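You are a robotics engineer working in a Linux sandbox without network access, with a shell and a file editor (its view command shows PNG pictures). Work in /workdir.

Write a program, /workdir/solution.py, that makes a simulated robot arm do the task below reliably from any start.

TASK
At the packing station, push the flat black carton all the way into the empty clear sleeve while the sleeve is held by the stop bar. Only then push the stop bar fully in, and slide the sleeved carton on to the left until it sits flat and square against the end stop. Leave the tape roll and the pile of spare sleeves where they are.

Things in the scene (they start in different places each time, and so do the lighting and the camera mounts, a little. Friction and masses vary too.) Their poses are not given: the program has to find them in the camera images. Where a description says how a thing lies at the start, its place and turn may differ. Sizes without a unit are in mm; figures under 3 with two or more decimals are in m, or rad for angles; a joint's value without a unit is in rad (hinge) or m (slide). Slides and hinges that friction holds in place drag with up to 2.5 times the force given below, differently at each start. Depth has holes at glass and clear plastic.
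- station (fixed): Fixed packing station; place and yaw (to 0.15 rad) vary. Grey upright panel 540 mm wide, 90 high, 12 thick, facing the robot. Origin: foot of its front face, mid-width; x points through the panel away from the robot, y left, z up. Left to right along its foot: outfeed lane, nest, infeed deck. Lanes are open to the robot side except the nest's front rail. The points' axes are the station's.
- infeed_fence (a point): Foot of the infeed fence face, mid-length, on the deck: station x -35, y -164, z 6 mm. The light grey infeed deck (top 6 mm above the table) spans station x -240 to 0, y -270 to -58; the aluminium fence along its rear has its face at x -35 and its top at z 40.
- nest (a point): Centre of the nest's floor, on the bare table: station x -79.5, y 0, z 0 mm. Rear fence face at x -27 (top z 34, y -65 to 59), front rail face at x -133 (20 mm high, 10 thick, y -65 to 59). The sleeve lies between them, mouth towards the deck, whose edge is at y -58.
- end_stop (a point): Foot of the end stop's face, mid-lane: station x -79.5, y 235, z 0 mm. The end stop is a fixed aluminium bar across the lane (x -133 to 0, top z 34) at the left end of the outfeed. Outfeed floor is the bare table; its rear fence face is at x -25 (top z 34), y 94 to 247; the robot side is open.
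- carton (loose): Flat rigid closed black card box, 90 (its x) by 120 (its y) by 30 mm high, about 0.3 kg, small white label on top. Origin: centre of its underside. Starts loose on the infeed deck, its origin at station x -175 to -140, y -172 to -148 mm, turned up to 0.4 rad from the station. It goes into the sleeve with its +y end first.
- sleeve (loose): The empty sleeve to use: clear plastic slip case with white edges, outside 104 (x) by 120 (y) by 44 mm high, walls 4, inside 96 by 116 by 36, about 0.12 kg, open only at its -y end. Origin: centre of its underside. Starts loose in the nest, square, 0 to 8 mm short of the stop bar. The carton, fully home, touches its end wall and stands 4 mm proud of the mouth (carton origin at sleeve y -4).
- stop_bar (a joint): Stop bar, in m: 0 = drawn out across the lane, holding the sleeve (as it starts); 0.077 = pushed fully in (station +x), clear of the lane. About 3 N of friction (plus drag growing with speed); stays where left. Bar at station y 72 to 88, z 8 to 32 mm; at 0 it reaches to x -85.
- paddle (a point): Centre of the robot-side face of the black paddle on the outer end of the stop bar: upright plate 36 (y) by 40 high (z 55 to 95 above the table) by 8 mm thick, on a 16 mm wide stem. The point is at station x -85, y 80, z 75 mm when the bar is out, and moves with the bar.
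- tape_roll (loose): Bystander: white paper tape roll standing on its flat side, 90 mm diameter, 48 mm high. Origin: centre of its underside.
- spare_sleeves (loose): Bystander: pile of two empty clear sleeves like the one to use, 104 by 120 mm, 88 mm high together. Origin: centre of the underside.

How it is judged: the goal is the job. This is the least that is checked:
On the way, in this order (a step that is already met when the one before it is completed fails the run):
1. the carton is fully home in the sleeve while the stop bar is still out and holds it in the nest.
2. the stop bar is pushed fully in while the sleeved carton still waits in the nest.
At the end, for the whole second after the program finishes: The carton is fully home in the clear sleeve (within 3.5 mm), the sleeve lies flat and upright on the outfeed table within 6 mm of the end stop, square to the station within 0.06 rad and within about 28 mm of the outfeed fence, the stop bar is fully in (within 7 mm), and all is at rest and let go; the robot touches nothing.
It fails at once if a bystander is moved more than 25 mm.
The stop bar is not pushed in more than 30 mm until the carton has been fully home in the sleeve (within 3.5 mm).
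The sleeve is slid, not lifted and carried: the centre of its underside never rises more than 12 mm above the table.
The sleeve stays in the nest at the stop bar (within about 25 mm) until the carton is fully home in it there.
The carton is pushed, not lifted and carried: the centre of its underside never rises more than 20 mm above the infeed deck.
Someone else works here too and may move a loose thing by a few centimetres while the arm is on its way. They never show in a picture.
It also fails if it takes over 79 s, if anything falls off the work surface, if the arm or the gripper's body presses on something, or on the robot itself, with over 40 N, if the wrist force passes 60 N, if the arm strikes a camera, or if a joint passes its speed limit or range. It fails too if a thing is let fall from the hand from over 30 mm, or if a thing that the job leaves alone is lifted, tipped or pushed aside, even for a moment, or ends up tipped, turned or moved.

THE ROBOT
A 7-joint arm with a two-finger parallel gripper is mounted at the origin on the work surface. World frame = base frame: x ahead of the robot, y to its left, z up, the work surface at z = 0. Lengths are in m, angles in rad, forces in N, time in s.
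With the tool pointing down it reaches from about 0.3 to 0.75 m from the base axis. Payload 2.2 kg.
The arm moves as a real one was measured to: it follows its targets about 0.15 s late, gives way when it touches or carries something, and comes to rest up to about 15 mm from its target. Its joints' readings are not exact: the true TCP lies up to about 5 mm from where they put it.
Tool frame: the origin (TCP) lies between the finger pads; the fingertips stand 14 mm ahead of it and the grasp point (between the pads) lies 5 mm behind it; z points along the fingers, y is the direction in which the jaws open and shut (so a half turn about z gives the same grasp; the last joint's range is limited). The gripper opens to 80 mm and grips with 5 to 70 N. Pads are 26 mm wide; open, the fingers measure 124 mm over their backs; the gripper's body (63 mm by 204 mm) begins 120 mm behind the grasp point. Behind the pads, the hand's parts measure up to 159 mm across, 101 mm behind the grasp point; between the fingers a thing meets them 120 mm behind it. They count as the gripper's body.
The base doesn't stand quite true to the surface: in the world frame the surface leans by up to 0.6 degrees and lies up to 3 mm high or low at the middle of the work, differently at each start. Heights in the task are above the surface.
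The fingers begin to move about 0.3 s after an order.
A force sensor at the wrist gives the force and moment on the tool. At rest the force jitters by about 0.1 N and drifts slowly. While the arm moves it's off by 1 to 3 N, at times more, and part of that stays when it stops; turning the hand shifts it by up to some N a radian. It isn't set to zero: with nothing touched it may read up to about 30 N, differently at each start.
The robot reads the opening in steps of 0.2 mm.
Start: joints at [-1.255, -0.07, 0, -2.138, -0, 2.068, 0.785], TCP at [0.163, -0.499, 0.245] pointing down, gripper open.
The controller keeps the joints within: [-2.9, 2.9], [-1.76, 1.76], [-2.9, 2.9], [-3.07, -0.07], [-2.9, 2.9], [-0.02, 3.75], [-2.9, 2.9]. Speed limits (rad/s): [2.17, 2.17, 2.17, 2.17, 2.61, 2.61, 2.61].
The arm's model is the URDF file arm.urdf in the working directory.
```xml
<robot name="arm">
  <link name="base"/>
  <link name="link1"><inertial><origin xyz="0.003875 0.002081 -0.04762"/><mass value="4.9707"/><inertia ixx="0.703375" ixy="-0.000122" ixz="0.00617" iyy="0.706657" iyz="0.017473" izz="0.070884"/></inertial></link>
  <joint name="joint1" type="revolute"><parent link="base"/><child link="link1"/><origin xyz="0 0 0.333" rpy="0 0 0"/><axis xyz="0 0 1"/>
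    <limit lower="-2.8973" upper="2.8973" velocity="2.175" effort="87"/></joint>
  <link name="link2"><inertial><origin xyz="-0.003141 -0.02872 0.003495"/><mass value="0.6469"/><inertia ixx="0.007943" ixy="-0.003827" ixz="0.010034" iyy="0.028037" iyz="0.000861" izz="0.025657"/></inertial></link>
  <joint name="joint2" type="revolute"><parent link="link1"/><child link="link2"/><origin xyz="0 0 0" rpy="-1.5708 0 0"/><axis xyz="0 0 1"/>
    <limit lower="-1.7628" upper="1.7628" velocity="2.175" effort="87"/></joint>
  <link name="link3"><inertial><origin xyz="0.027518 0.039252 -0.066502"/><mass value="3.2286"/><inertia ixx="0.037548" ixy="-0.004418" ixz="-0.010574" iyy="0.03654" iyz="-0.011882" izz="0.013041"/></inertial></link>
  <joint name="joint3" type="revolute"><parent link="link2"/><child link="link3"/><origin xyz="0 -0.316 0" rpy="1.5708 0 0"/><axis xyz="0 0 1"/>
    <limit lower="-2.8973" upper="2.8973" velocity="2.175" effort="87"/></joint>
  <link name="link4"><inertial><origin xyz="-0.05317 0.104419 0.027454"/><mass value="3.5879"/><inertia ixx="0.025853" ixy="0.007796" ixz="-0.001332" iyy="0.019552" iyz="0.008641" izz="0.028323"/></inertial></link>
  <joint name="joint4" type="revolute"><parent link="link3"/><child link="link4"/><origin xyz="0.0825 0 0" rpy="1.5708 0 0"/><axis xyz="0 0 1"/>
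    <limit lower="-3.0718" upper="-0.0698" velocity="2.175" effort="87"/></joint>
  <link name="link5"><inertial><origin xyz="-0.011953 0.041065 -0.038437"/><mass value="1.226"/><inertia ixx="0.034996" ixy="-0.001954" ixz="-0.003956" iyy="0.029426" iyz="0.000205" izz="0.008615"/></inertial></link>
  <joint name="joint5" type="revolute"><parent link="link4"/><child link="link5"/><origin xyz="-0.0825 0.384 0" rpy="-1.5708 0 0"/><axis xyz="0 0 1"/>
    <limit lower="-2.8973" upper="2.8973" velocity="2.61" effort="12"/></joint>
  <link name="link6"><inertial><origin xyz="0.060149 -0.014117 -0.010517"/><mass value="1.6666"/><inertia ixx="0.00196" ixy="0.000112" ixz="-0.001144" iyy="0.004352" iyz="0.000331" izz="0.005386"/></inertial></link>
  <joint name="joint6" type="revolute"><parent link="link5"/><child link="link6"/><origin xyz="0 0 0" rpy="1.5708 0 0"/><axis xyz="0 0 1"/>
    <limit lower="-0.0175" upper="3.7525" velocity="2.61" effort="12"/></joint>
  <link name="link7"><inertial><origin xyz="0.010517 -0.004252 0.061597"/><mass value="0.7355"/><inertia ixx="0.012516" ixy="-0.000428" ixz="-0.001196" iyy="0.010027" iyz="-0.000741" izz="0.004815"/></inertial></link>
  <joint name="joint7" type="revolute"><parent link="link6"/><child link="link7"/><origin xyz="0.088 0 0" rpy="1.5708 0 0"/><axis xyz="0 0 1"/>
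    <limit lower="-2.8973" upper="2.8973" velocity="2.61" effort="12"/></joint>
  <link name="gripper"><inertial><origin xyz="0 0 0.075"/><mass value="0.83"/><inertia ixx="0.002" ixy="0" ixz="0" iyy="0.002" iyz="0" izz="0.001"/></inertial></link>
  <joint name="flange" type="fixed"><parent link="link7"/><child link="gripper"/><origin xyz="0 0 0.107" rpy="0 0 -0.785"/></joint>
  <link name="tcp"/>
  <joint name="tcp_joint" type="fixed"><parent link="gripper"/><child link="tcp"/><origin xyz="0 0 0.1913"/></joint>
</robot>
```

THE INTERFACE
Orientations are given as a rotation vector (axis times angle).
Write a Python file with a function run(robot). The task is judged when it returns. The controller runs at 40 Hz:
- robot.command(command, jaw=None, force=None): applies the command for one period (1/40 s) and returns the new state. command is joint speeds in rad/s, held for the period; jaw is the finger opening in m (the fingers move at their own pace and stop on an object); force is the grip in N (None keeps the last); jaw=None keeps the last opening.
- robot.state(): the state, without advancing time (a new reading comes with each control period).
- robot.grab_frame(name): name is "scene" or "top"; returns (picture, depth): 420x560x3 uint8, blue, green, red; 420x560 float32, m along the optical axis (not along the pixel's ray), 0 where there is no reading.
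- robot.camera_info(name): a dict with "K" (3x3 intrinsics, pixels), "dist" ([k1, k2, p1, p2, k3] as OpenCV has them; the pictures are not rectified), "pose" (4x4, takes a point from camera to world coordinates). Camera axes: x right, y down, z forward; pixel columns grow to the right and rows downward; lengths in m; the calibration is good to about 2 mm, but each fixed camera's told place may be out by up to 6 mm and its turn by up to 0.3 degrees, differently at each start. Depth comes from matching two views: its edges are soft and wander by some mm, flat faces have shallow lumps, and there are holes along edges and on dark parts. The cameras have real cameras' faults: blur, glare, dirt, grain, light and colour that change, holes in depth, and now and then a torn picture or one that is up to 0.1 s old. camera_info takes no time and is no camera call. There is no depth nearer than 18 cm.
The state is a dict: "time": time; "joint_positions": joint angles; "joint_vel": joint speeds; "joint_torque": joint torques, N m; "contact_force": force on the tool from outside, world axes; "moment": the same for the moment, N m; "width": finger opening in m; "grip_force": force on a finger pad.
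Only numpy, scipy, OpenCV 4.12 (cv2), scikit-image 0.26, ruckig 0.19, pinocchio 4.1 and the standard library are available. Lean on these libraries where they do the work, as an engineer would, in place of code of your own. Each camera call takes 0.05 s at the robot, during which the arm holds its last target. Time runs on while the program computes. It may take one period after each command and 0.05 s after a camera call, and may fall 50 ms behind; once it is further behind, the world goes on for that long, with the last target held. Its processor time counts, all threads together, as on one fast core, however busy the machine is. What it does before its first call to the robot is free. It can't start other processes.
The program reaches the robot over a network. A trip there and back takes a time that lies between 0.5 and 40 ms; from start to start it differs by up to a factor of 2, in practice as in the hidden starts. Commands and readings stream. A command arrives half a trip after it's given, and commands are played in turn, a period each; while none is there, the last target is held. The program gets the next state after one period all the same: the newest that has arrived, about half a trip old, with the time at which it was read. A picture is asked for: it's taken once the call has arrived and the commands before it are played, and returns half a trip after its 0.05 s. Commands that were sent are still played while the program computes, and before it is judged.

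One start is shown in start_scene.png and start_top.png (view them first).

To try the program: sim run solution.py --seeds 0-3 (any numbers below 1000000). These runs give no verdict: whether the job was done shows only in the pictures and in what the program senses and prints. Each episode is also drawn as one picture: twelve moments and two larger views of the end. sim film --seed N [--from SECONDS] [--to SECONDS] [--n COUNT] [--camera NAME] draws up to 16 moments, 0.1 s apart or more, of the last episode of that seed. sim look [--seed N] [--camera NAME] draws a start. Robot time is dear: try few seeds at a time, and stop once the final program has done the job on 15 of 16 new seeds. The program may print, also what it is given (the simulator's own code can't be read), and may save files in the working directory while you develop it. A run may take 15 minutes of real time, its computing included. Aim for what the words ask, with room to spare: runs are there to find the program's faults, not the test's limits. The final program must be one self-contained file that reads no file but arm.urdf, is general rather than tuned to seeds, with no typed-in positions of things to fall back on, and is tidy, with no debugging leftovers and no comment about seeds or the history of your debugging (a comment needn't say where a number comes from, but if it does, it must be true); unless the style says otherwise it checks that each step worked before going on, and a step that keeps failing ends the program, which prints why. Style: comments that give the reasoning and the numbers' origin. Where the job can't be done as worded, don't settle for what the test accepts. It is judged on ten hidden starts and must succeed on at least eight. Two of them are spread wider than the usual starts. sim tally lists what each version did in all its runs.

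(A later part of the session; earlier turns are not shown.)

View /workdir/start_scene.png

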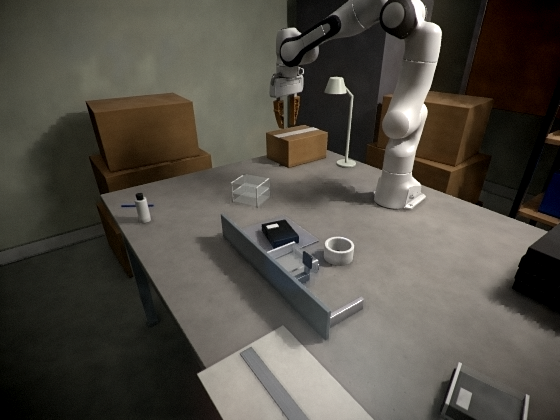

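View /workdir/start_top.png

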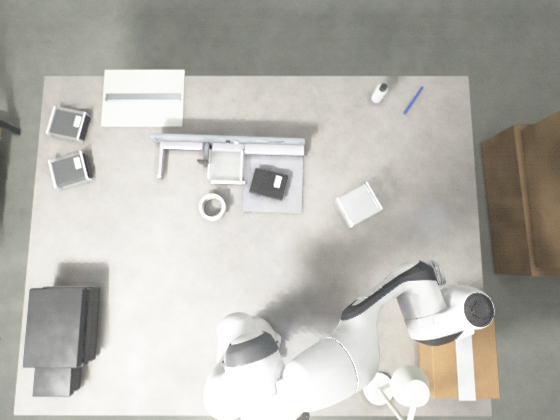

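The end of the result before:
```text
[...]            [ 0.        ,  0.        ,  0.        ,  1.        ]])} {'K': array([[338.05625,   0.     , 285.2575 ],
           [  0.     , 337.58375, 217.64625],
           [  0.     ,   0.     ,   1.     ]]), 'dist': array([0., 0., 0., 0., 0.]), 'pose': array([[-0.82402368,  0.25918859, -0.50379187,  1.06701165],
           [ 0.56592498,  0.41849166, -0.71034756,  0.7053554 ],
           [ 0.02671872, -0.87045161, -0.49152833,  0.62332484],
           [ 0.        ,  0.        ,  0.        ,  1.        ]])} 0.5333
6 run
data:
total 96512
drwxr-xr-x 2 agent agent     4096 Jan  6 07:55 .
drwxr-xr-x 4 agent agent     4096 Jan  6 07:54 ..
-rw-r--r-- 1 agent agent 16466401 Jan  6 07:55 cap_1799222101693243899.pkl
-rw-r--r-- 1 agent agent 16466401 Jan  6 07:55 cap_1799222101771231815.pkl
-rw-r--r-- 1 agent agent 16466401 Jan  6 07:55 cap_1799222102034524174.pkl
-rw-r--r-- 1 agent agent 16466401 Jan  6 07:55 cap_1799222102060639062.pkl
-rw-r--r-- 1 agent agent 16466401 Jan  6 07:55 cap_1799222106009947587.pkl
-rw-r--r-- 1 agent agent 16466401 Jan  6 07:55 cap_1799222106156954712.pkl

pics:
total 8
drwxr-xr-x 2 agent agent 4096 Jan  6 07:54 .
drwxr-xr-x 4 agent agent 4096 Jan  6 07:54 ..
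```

```bash
cd /workdir; cat > v.py <<'E'
import pickle,glob,numpy as np,cv2
fs=sorted(glob.glob('data/cap_*'))
def cloud(dep,info):
    K=info['K'];v,u=np.mgrid[:420,:560]
    P=np.stack([(u-K[0,2])/K[0,0]*dep,(v-K[1,2])/K[1,1]*dep,dep],-1)
    return P@info['pose'][:3,:3].T+info['pose'][:3,3]
for cam,box in (('top',(130,100,380,260)),('scene',(180,170,430,370))):
  rows=[]
  for f in fs:
    d=pickle.load(open(f,'rb'))
    im=np.median([a for a,b in d[cam]],0).astype(np.uint8)
    dep=d[cam][0][1]
    z=cloud(dep,d[cam+'_info'])[...,2]
    zc=cv2.applyColorMap(np.clip((z+.01)/.11*255,0,255).astype(np.uint8),cv2.COLORMAP_TURBO); zc[dep==0]=0
    x0,y0,x1,y1=box
    rows.append(np.hstack([cv2.resize(a[y0:y1,x0:x1],None,fx=3.5,fy=3.5,interpolation=cv2.INTER_CUBIC) for a in (im,zc)]))
  cv2.imwrite(f'pics/{cam}a.png',np.vstack(rows[:3]));cv2.imwrite(f'pics/{cam}b.png',np.vstack(rows[3:]))
E
python3 v.py
```

View /workdir/pics/topa.png

View /workdir/pics/scenea.png

View /workdir/pics/topb.png

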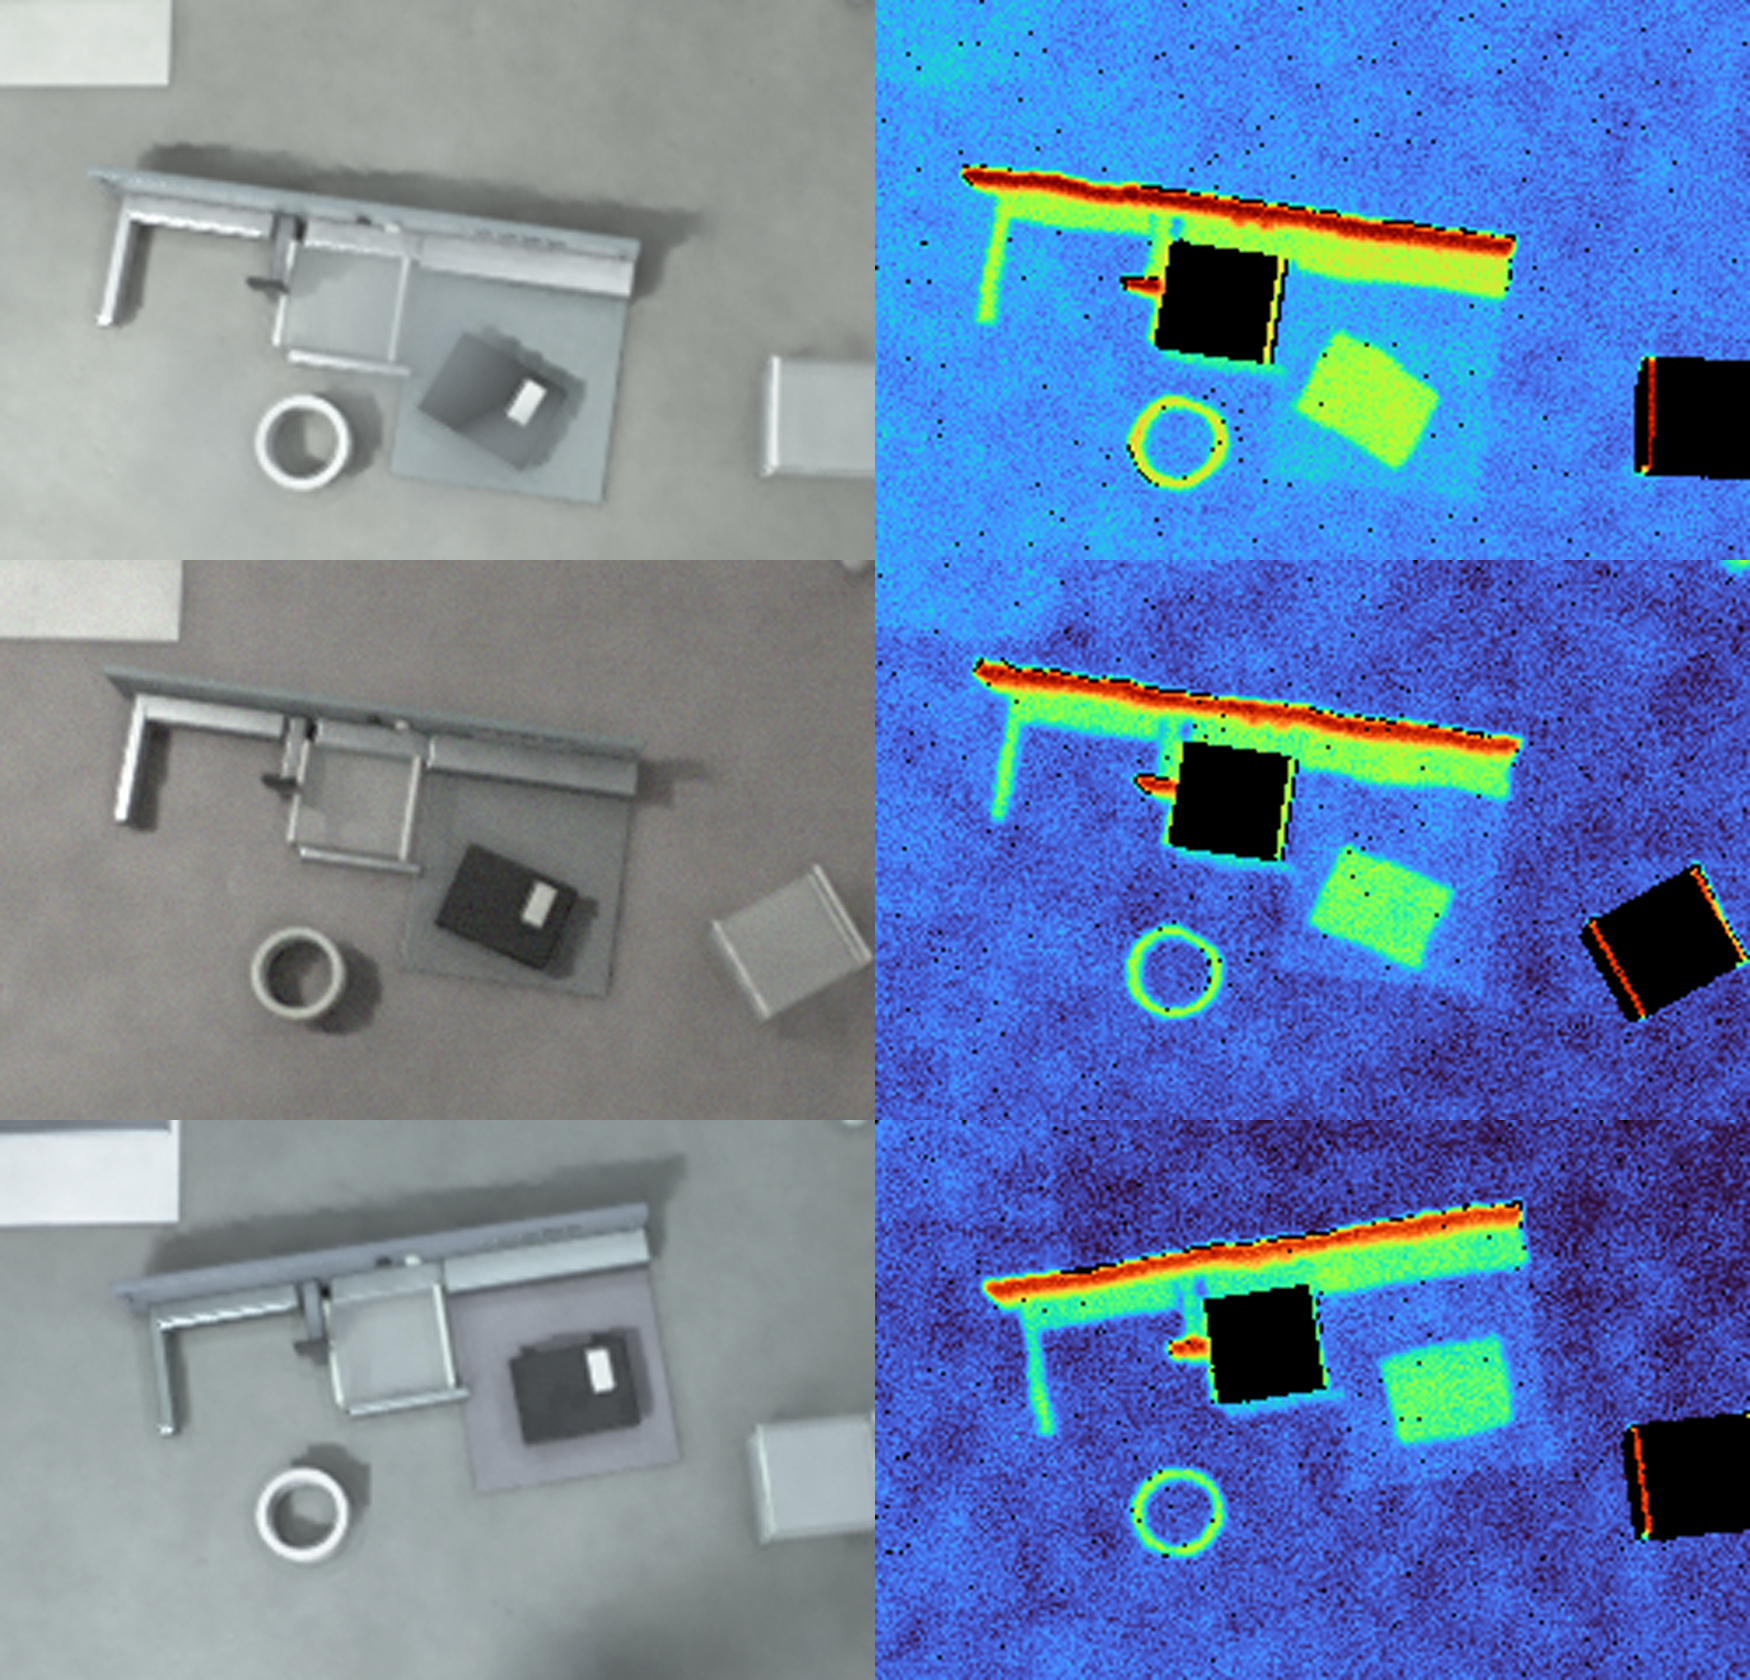

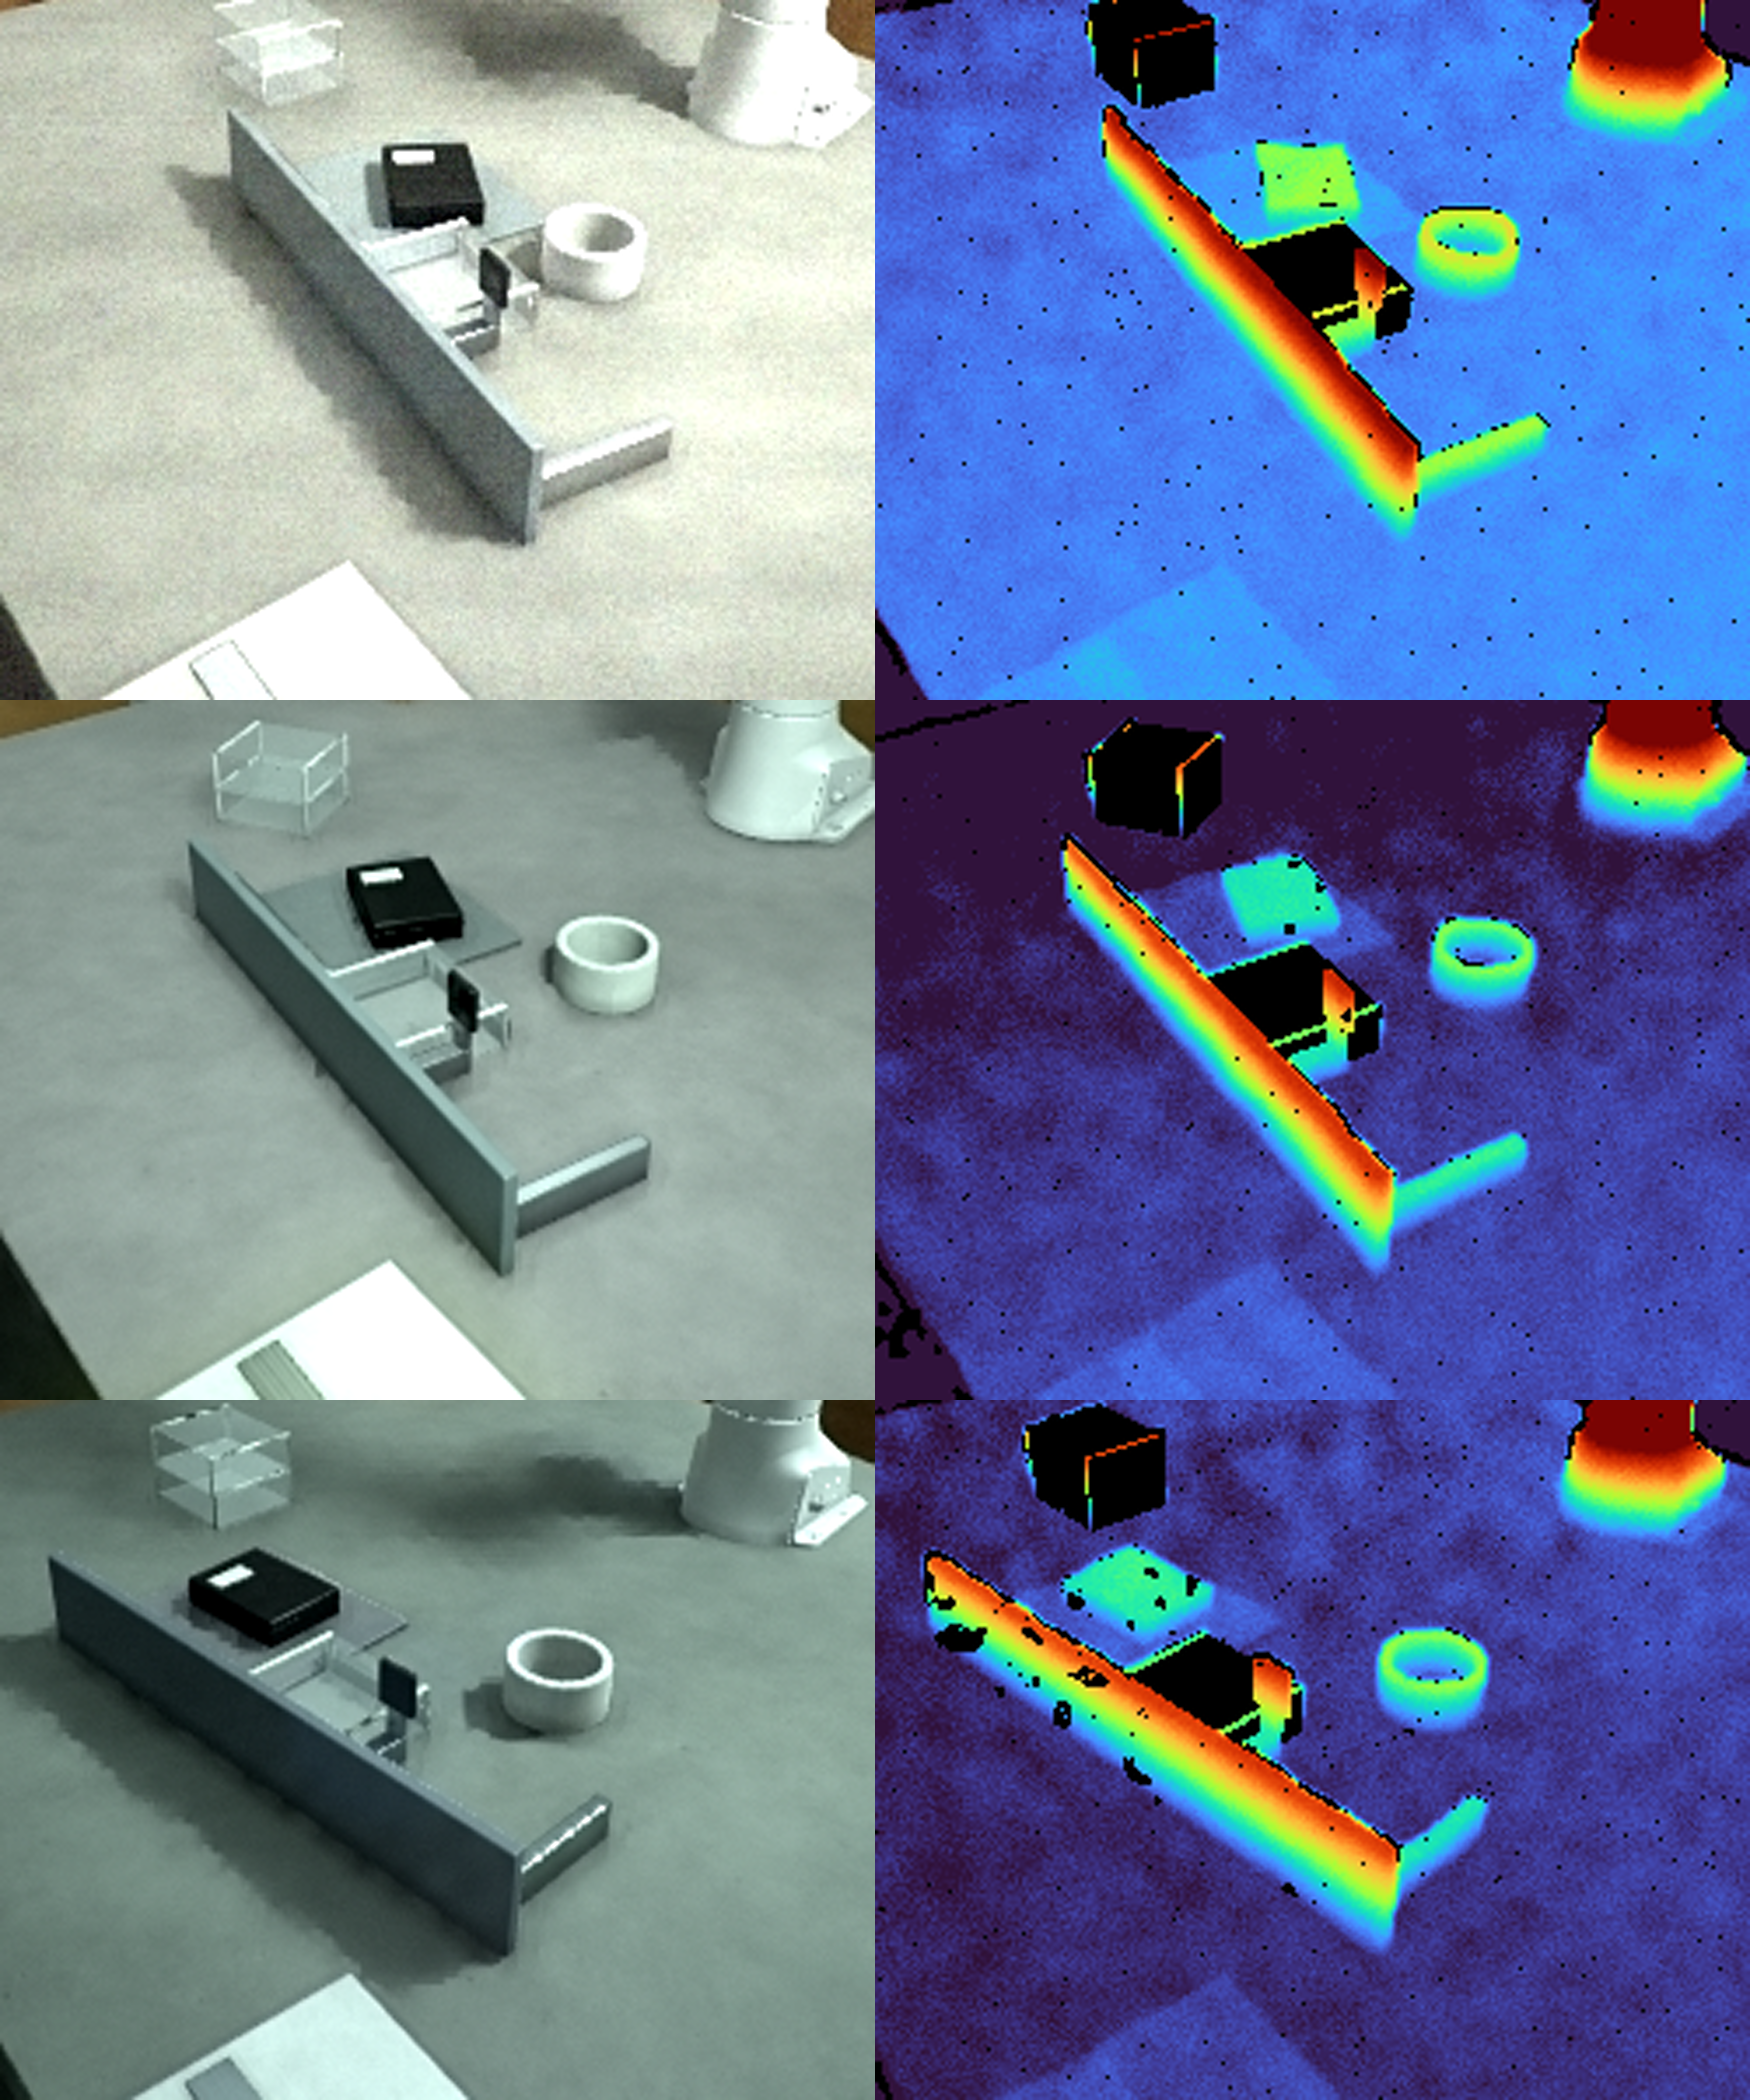

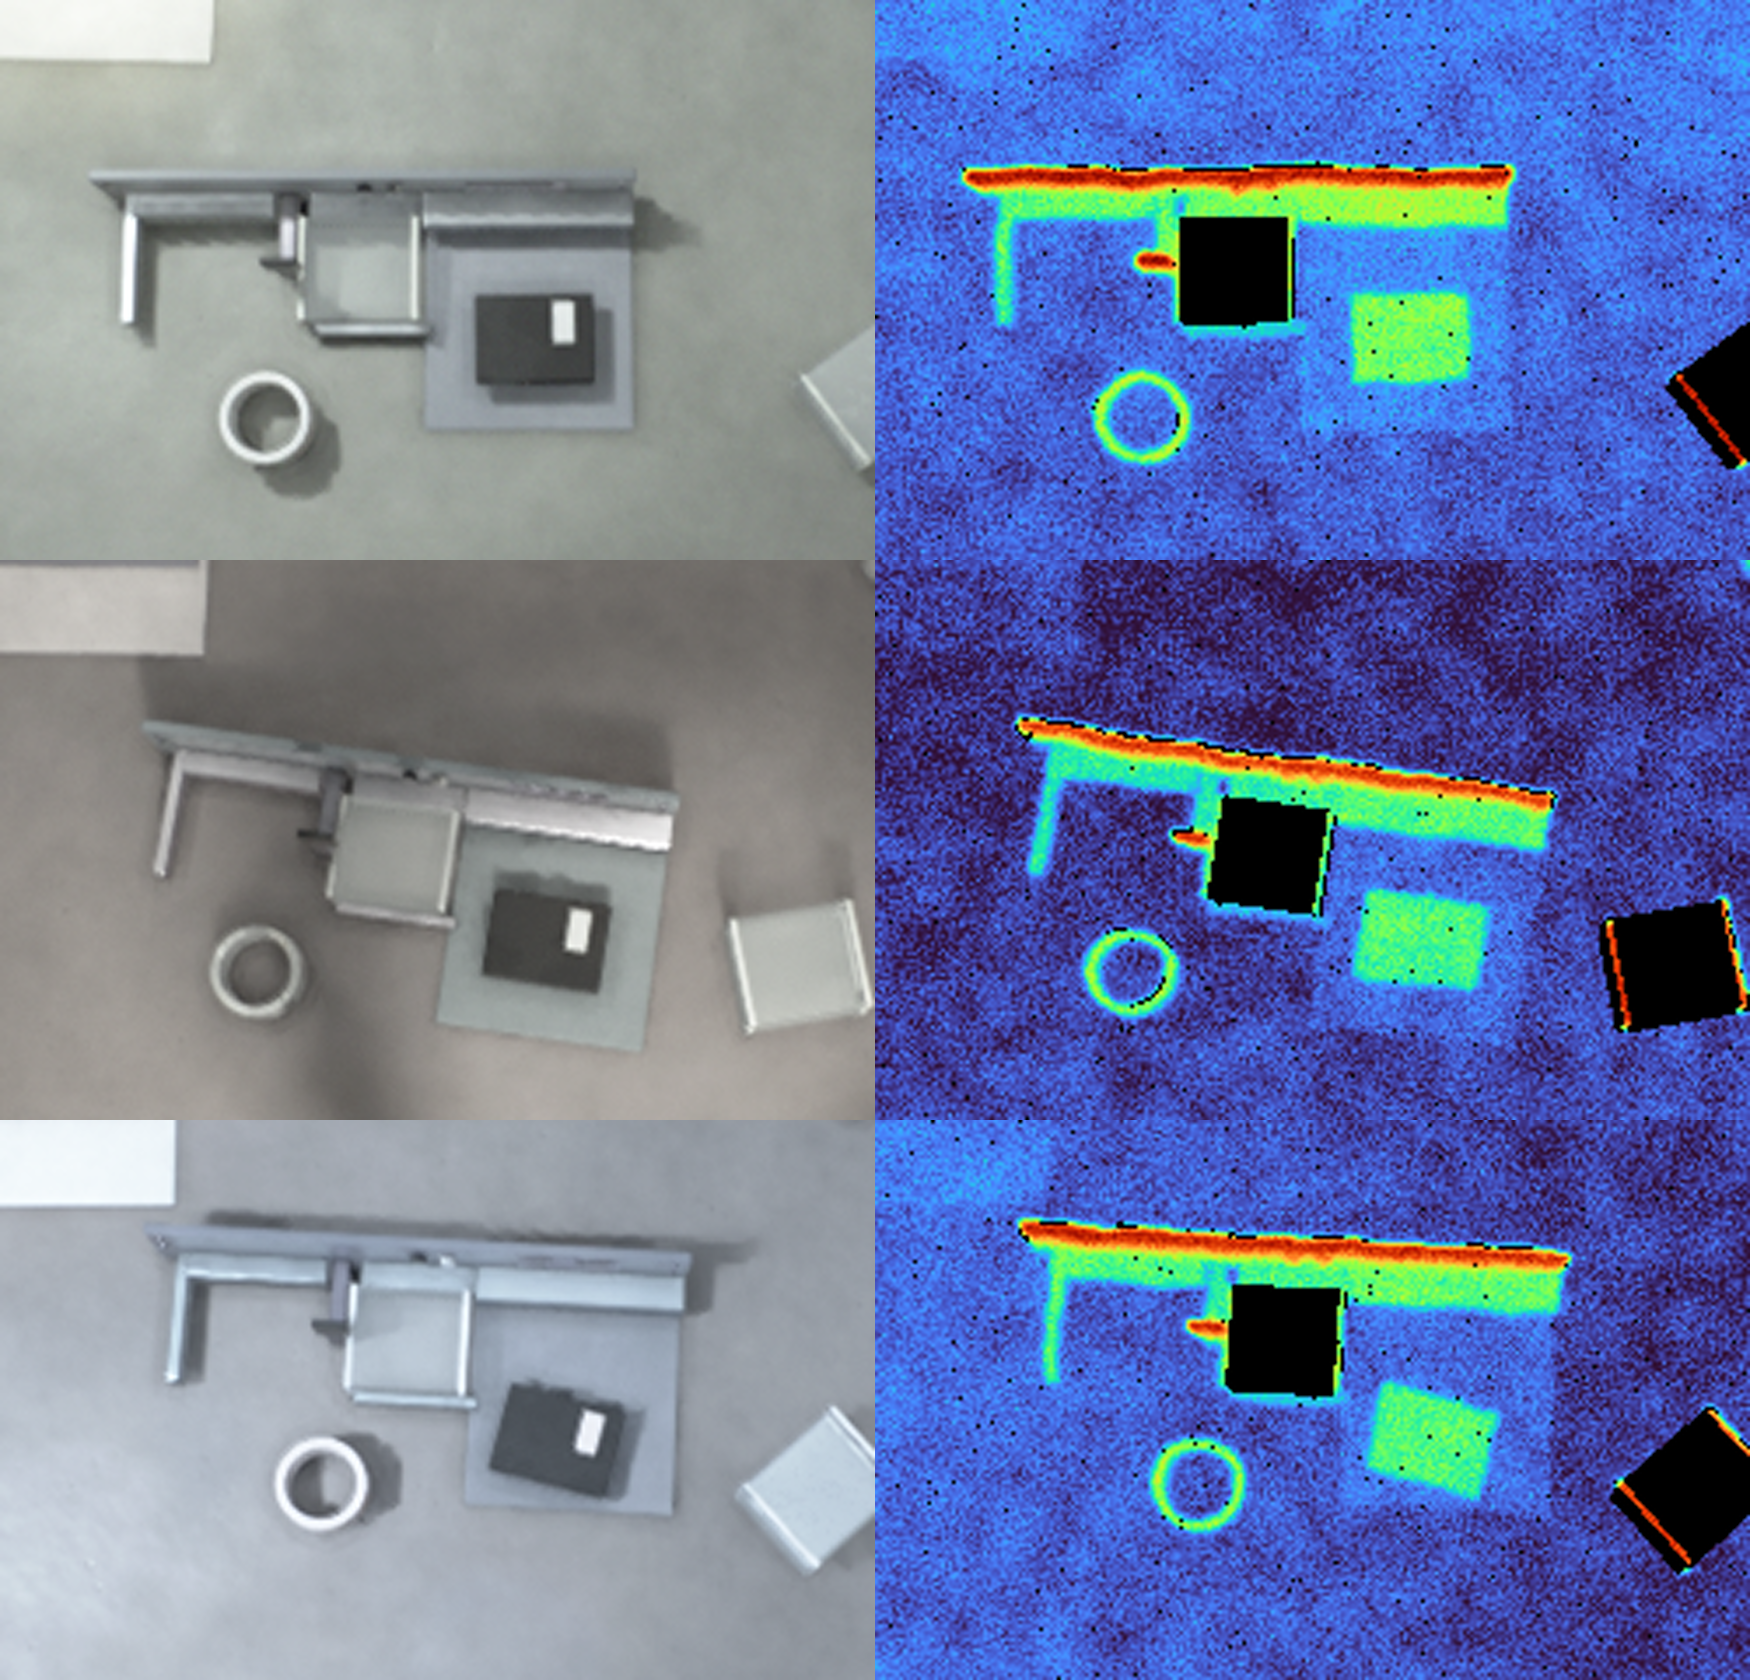

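```bash
cd /workdir; cat > p_see.py <<'E'
# ---------------------------------------------------------------- perception

def planar(x, y, yaw):
    """4x4 transform of a pose in the plane."""
    T = np.eye(4)
    T[:3, :3] = Rotation.from_euler("z", yaw).as_matrix()
    T[:2, 3] = x, y
    return T


def apply(T, points):
    return points @ T[:3, :3].T + T[:3, 3]


def into(pose, xy):
    """Plane points expressed in the frame pose = (x, y, yaw)."""
    c, s = np.cos(pose[2]), np.sin(pose[2])
    return (xy - pose[:2]) @ np.array([[c, -s], [s, c]])


def out_of(pose, xy):
    """The inverse of into()."""
    c, s = np.cos(pose[2]), np.sin(pose[2])
    return np.asarray(xy) @ np.array([[c, s], [-s, c]]) + pose[:2]


def box_distance(points, low, high):
    """Signed distance from points to an axis-aligned box, in 2 or 3 dimensions."""
    d = np.maximum(low - points, points - high)
    return np.linalg.norm(np.maximum(d, 0), axis=-1) + np.minimum(d.max(axis=-1), 0)


def best_match(xy, votes, template, half_size, yaws):
    """Coarse pose (x, y, yaw) at which template(x, y) collects the most votes.

    The votes are averaged into cells, so near and far surfaces count alike, and
    cells without a depth reading count neither for nor against.
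    """
    cell = 0.005
    low = xy.min(axis=0)
    index = tuple(np.round((xy - low) / cell).astype(int).T)
    total = np.zeros((index[0].max() + 1, index[1].max() + 1), np.float32)
    count = np.zeros_like(total)
    np.add.at(total, index, votes)
    np.add.at(count, index, 1)
    total /= np.maximum(count, 1)
    n = int(half_size / cell)
    grid = np.moveaxis(np.mgrid[-n:n + 1, -n:n + 1], 0, -1) * cell
    best, best_score = None, -np.inf
    for yaw in yaws:
        kernel = template(into(np.array([0, 0, yaw]), grid)).astype(np.float32)
        score = cv2.filter2D(total, -1, kernel, borderType=cv2.BORDER_CONSTANT)
        if score.max() > best_score:
            best_score = score.max()
            best = np.append(low + cell * np.array(np.unravel_index(score.argmax(), score.shape)), yaw)
    return best


class Camera:
    """One depth camera, registered on the station.

    A camera's told pose can be out by over 10 mm at the table. So each camera finds the
    table and the station for itself, and measures everything else relative to them.
    """

    def __init__(self, robot, name):
        self.robot, self.name = robot, name
        info = robot.camera_info(name)
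        self.to_world = np.asarray(info["pose"])
        pixels = np.moveaxis(np.mgrid[:420, :560][::-1], 0, -1).reshape(-1, 1, 2).astype(float)
        rays = cv2.undistortPoints(pixels, np.asarray(info["K"]), np.asarray(info["dist"]))
        self.rays = np.column_stack([rays[:, 0], np.ones(len(rays))])
        self.to_station = None

    def depth(self, frames):
        """Flat depth image, 0 in holes. The median outvotes a torn or stale frame."""
        stack = [self.robot.grab_frame(self.name)[1].ravel() for _ in range(frames)]
        return np.sort(stack, axis=0)[frames // 2]

    def points(self, depth, T):
        return apply(T, self.rays[depth > 0] * depth[depth > 0, None])

    def register(self):
        """Find the table and the station; return the station's pose in the world."""
        points = self.points(self.depth(5), self.to_world)
        # The arm's working reach, with a margin for the station's size.
        reach = np.hypot(points[:, 0], points[:, 1])
        points = points[(points[:, 0] > 0.25) & (reach < 0.9) & (np.abs(points[:, 1]) < 0.5)]
        table = fit_table(points)
        pose = fit_station(apply(np.linalg.inv(table), points))
        station = table @ planar(*pose)
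        self.to_station = np.linalg.inv(station) @ self.to_world
        return station


def fit_table(points):
    """Pose of the table plane: least squares over an ever thinner slab."""
    A = np.column_stack([points[::5, :2], np.ones(len(points[::5]))])
    z = points[::5, 2]
    plane = np.zeros(3)
    for slab in (0.025, 0.012, 0.006, 0.004, 0.004):
        near = np.abs(z - A @ plane) < slab
        plane = np.linalg.lstsq(A[near], z[near], rcond=None)[0]
    T = np.eye(4)
    T[:3, :3] = Rotation.from_rotvec([plane[1], -plane[0], 0]).as_matrix()
    T[2, 3] = plane[2]
    return T


def fit_station(points):
    """Station pose (x, y, yaw) from points given above the table plane."""
    points = points[points[:, 2] < 0.12]

    # The panel is the only long, thin thing that stands more than 60 mm high.
    def panel(xy):
        d = box_distance(xy, PANEL[0, :2], PANEL[1, :2])
        return (d < 0.004) + 0.2 * (d < 0.025) - 0.2 * (d < 0.05)

    tall = points[points[:, 2] > 0.06]
    if len(tall) < 100:
        raise StepFailed("the station's panel is not in view")
    pose = best_match(tall[:, :2], np.ones(len(tall)), panel, 0.33, np.arange(-0.4, 0.41, 0.02))

    def distance(pose, points):
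        local = np.column_stack([into(pose, points[:, :2]), points[:, 2]])
        return np.min([box_distance(local, *box) for box in STATION_BOXES], axis=0)

    raised = points[points[:, 2] > 0.015]
    for gate in (0.025, 0.010):
        near = raised[distance(pose, raised) < gate]
        pose = least_squares(distance, pose, args=(near,), loss="soft_l1", f_scale=0.002, x_scale=0.01).x
    # The end stop is what fixes the fit along the panel, so it has to be there.
    local = np.column_stack([into(pose, near[:, :2]), near[:, 2]])
    on_stop = (box_distance(local, *END_STOP) < 0.005) & (local[:, 0] < -0.04)
    if on_stop.sum() < 25 or np.median(np.abs(distance(pose, near))) > 0.004:
        raise StepFailed("the station's shape does not fit the depth picture")
    return pose


def fit_carton(points):
    """Carton pose (x, y, yaw) on the infeed from station-frame points, or None.

    Its colour is no guide, since glare can make it as grey as the deck. Instead points
    at the height of its top must lie inside its outline, and points at deck height outside.
    """
    x, y, z = points.T
    keep = (x > -0.32) & (x < FENCE_X - 0.006) & (y > -0.34) & (y < 0) & (z < CARTON_TOP + 0.012)
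    keep &= (y < RAIL_END_Y - 0.005) | (x < RAIL_OUTER_X - 0.005)
    xy = points[keep, :2]
    high = np.clip((z[keep] - DECK_Z) / (CARTON_TOP - DECK_Z) * 2 - 0.5, 0, 1)
    if (high > 0.5).sum() < 150:
        return None

    def outline(xy):
        return box_distance(xy, -CARTON_HALF, CARTON_HALF)

    def misfit(pose, xy, high):
        return expit(-outline(into(pose, xy)) / 0.0015) - high

    pose = best_match(xy, 2 * high - 1, lambda xy: outline(xy) < 0, 0.08, np.arange(-0.8, 0.81, 0.08))
    near = np.abs(outline(into(pose, xy))) < 0.015
    pose = least_squares(misfit, pose, args=(xy[near], high[near]), x_scale=[0.01, 0.01, 0.1]).x
    d = outline(into(pose, xy))
    inside, around = high[d < -0.004], high[(d > 0.004) & (d < 0.015)]
    if len(inside) < 150 or len(around) < 50 or inside.mean() < 0.85 or around.mean() > 0.2:
        return None
    return pose
E
cat > p_head.py <<'E'
import cv2
import numpy as np
import pinocchio as pin
from ruckig import InputParameter, Ruckig, Trajectory
from scipy.optimize import least_squares
from scipy.spatial.transform import Rotation
from scipy.special import expit

DECK_Z = 0.006
FENCE_X = -0.035
RAIL_END_Y = -0.065
RAIL_OUTER_X = -0.143
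CARTON_HALF = np.array([0.045, 0.060])
CARTON_TOP = DECK_Z + 0.030
PANEL = np.array([[0, -0.270, 0], [0.012, 0.270, 0.090]])
END_STOP = np.array([[-0.133, 0.235, 0], [0, 0.247, 0.034]])
STATION_BOXES = [
    PANEL,
    END_STOP,
    np.array([[-0.035, -0.270, 0], [0, -0.058, 0.040]]),  # infeed fence
    np.array([[-0.027, -0.065, 0], [0, 0.059, 0.034]]),  # nest's rear fence
    np.array([[-0.025, 0.094, 0], [0, 0.247, 0.034]]),  # outfeed fence
]
class StepFailed(Exception):
    pass
E
cat > t_see.py <<'E'
import pickle,glob,time
exec(open('p_head.py').read()+open('p_see.py').read())
np.set_printoptions(precision=1,suppress=True)
class R:
    def __init__(s,d): s.d=d;s.i=0
    def camera_info(s,n): return s.d[n+'_info']
    def grab_frame(s,n): s.i+=1; return s.d[n][s.i%5]
ims=[]
for f in sorted(glob.glob('data/cap_*')):
    r=R(pickle.load(open(f,'rb')));row=[]
    for n in('top','scene'):
        t=time.process_time();c=Camera(r,n);S=c.register();t1=time.process_time()
        P=c.points(c.depth(3),c.to_station);k=fit_carton(P)
        print(n.ljust(6),S[:3,3]*1e3,Rotation.from_matrix(S[:3,:3]).as_rotvec()*1e3,'carton',k*1e3,round(t1-t,2),round(time.process_time()-t1,2))
        im=np.zeros((500,900,3),np.uint8)
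        px=lambda xy:np.stack([450-xy[...,1]*1500,50-xy[...,0]*1500],-1).round().astype(np.int32)
        col=cv2.applyColorMap(np.clip(P[:,2]/.1*255,0,255).astype(np.uint8)[:,None],cv2.COLORMAP_TURBO)[:,0]
        for p,cc,z in sorted(zip(px(P[:,:2]).tolist(),col.tolist(),P[:,2]),key=lambda a:a[2]):
            if z<.12 and abs(p[0])<2000 and abs(p[1])<2000: cv2.circle(im,p,2,cc,-1)
        for b in STATION_BOXES: cv2.rectangle(im,px(b[0,:2]).tolist(),px(b[1,:2]).tolist(),(255,255,255))
        cv2.polylines(im,[px(out_of(k,CARTON_HALF*[[1,1],[1,-1],[-1,-1],[-1,1]]))],True,(255,255,255))
        row.append(im)
    ims.append(np.hstack(row))
cv2.imwrite('pics/fit.png',np.vstack(ims[:3]))
E
python3 t_see.py
```

View /workdir/pics/fit.png

```text
top    [597.9  60.8  10.3] [   6.8    0.7 -149.1] carton [-153.9 -149.  -394.7] 0.52 0.1
scene  [588.5  60.2   7.1] [  10.     3.7 -147.8] carton [-156.1 -147.1 -400.9] 0.5 0.08
top    [662.2  59.4   2.4] [   7.6   -3.9 -124.6] carton [-163.4 -155.5 -260.4] 0.52 0.09
scene  [653.7  73.1  -5.5] [  13.4   -3.3 -124.1] carton [-164.3 -166.7 -289.8] 0.51 0.08
top    [679.3  60.5  -2. ] [  4.9   9.7 135.4] carton [-154.9 -171.3   35.9] 0.51 0.08
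scene  [685.4  61.3  -6.1] [  3.1   5.6 136.1] carton [-155.2 -182.    37.7] 0.5 0.08
top    [608.1  94.1   4.4] [ -0.5 -10.1  22. ] carton [-147.7 -172.1   29.8] 0.51 0.08
scene  [608.8  97.1  -2.4] [  2.1 -12.4  28.2] carton [-150.3 -170.1    9.7] 0.5 0.08
top    [605.3  40.7  -4.2] [  -2.3    7.9 -130.1] carton [-143.2 -158.9    8. ] 0.51 0.09
scene  [609.1  52.7   5.5] [  -0.3    7.4 -124.7] carton [-144.6 -169.8  -31.1] 0.49 0.08
top    [673.6  11.3   0.1] [  9.3   0.8 -67.2] carton [-172.1 -147.4 -234.6] 0.5 0.08
scene  [677.5   9.8   1.9] [  7.5   1.8 -63.1] carton [-171.4 -145.7 -208.2] 0.5 0.09
```

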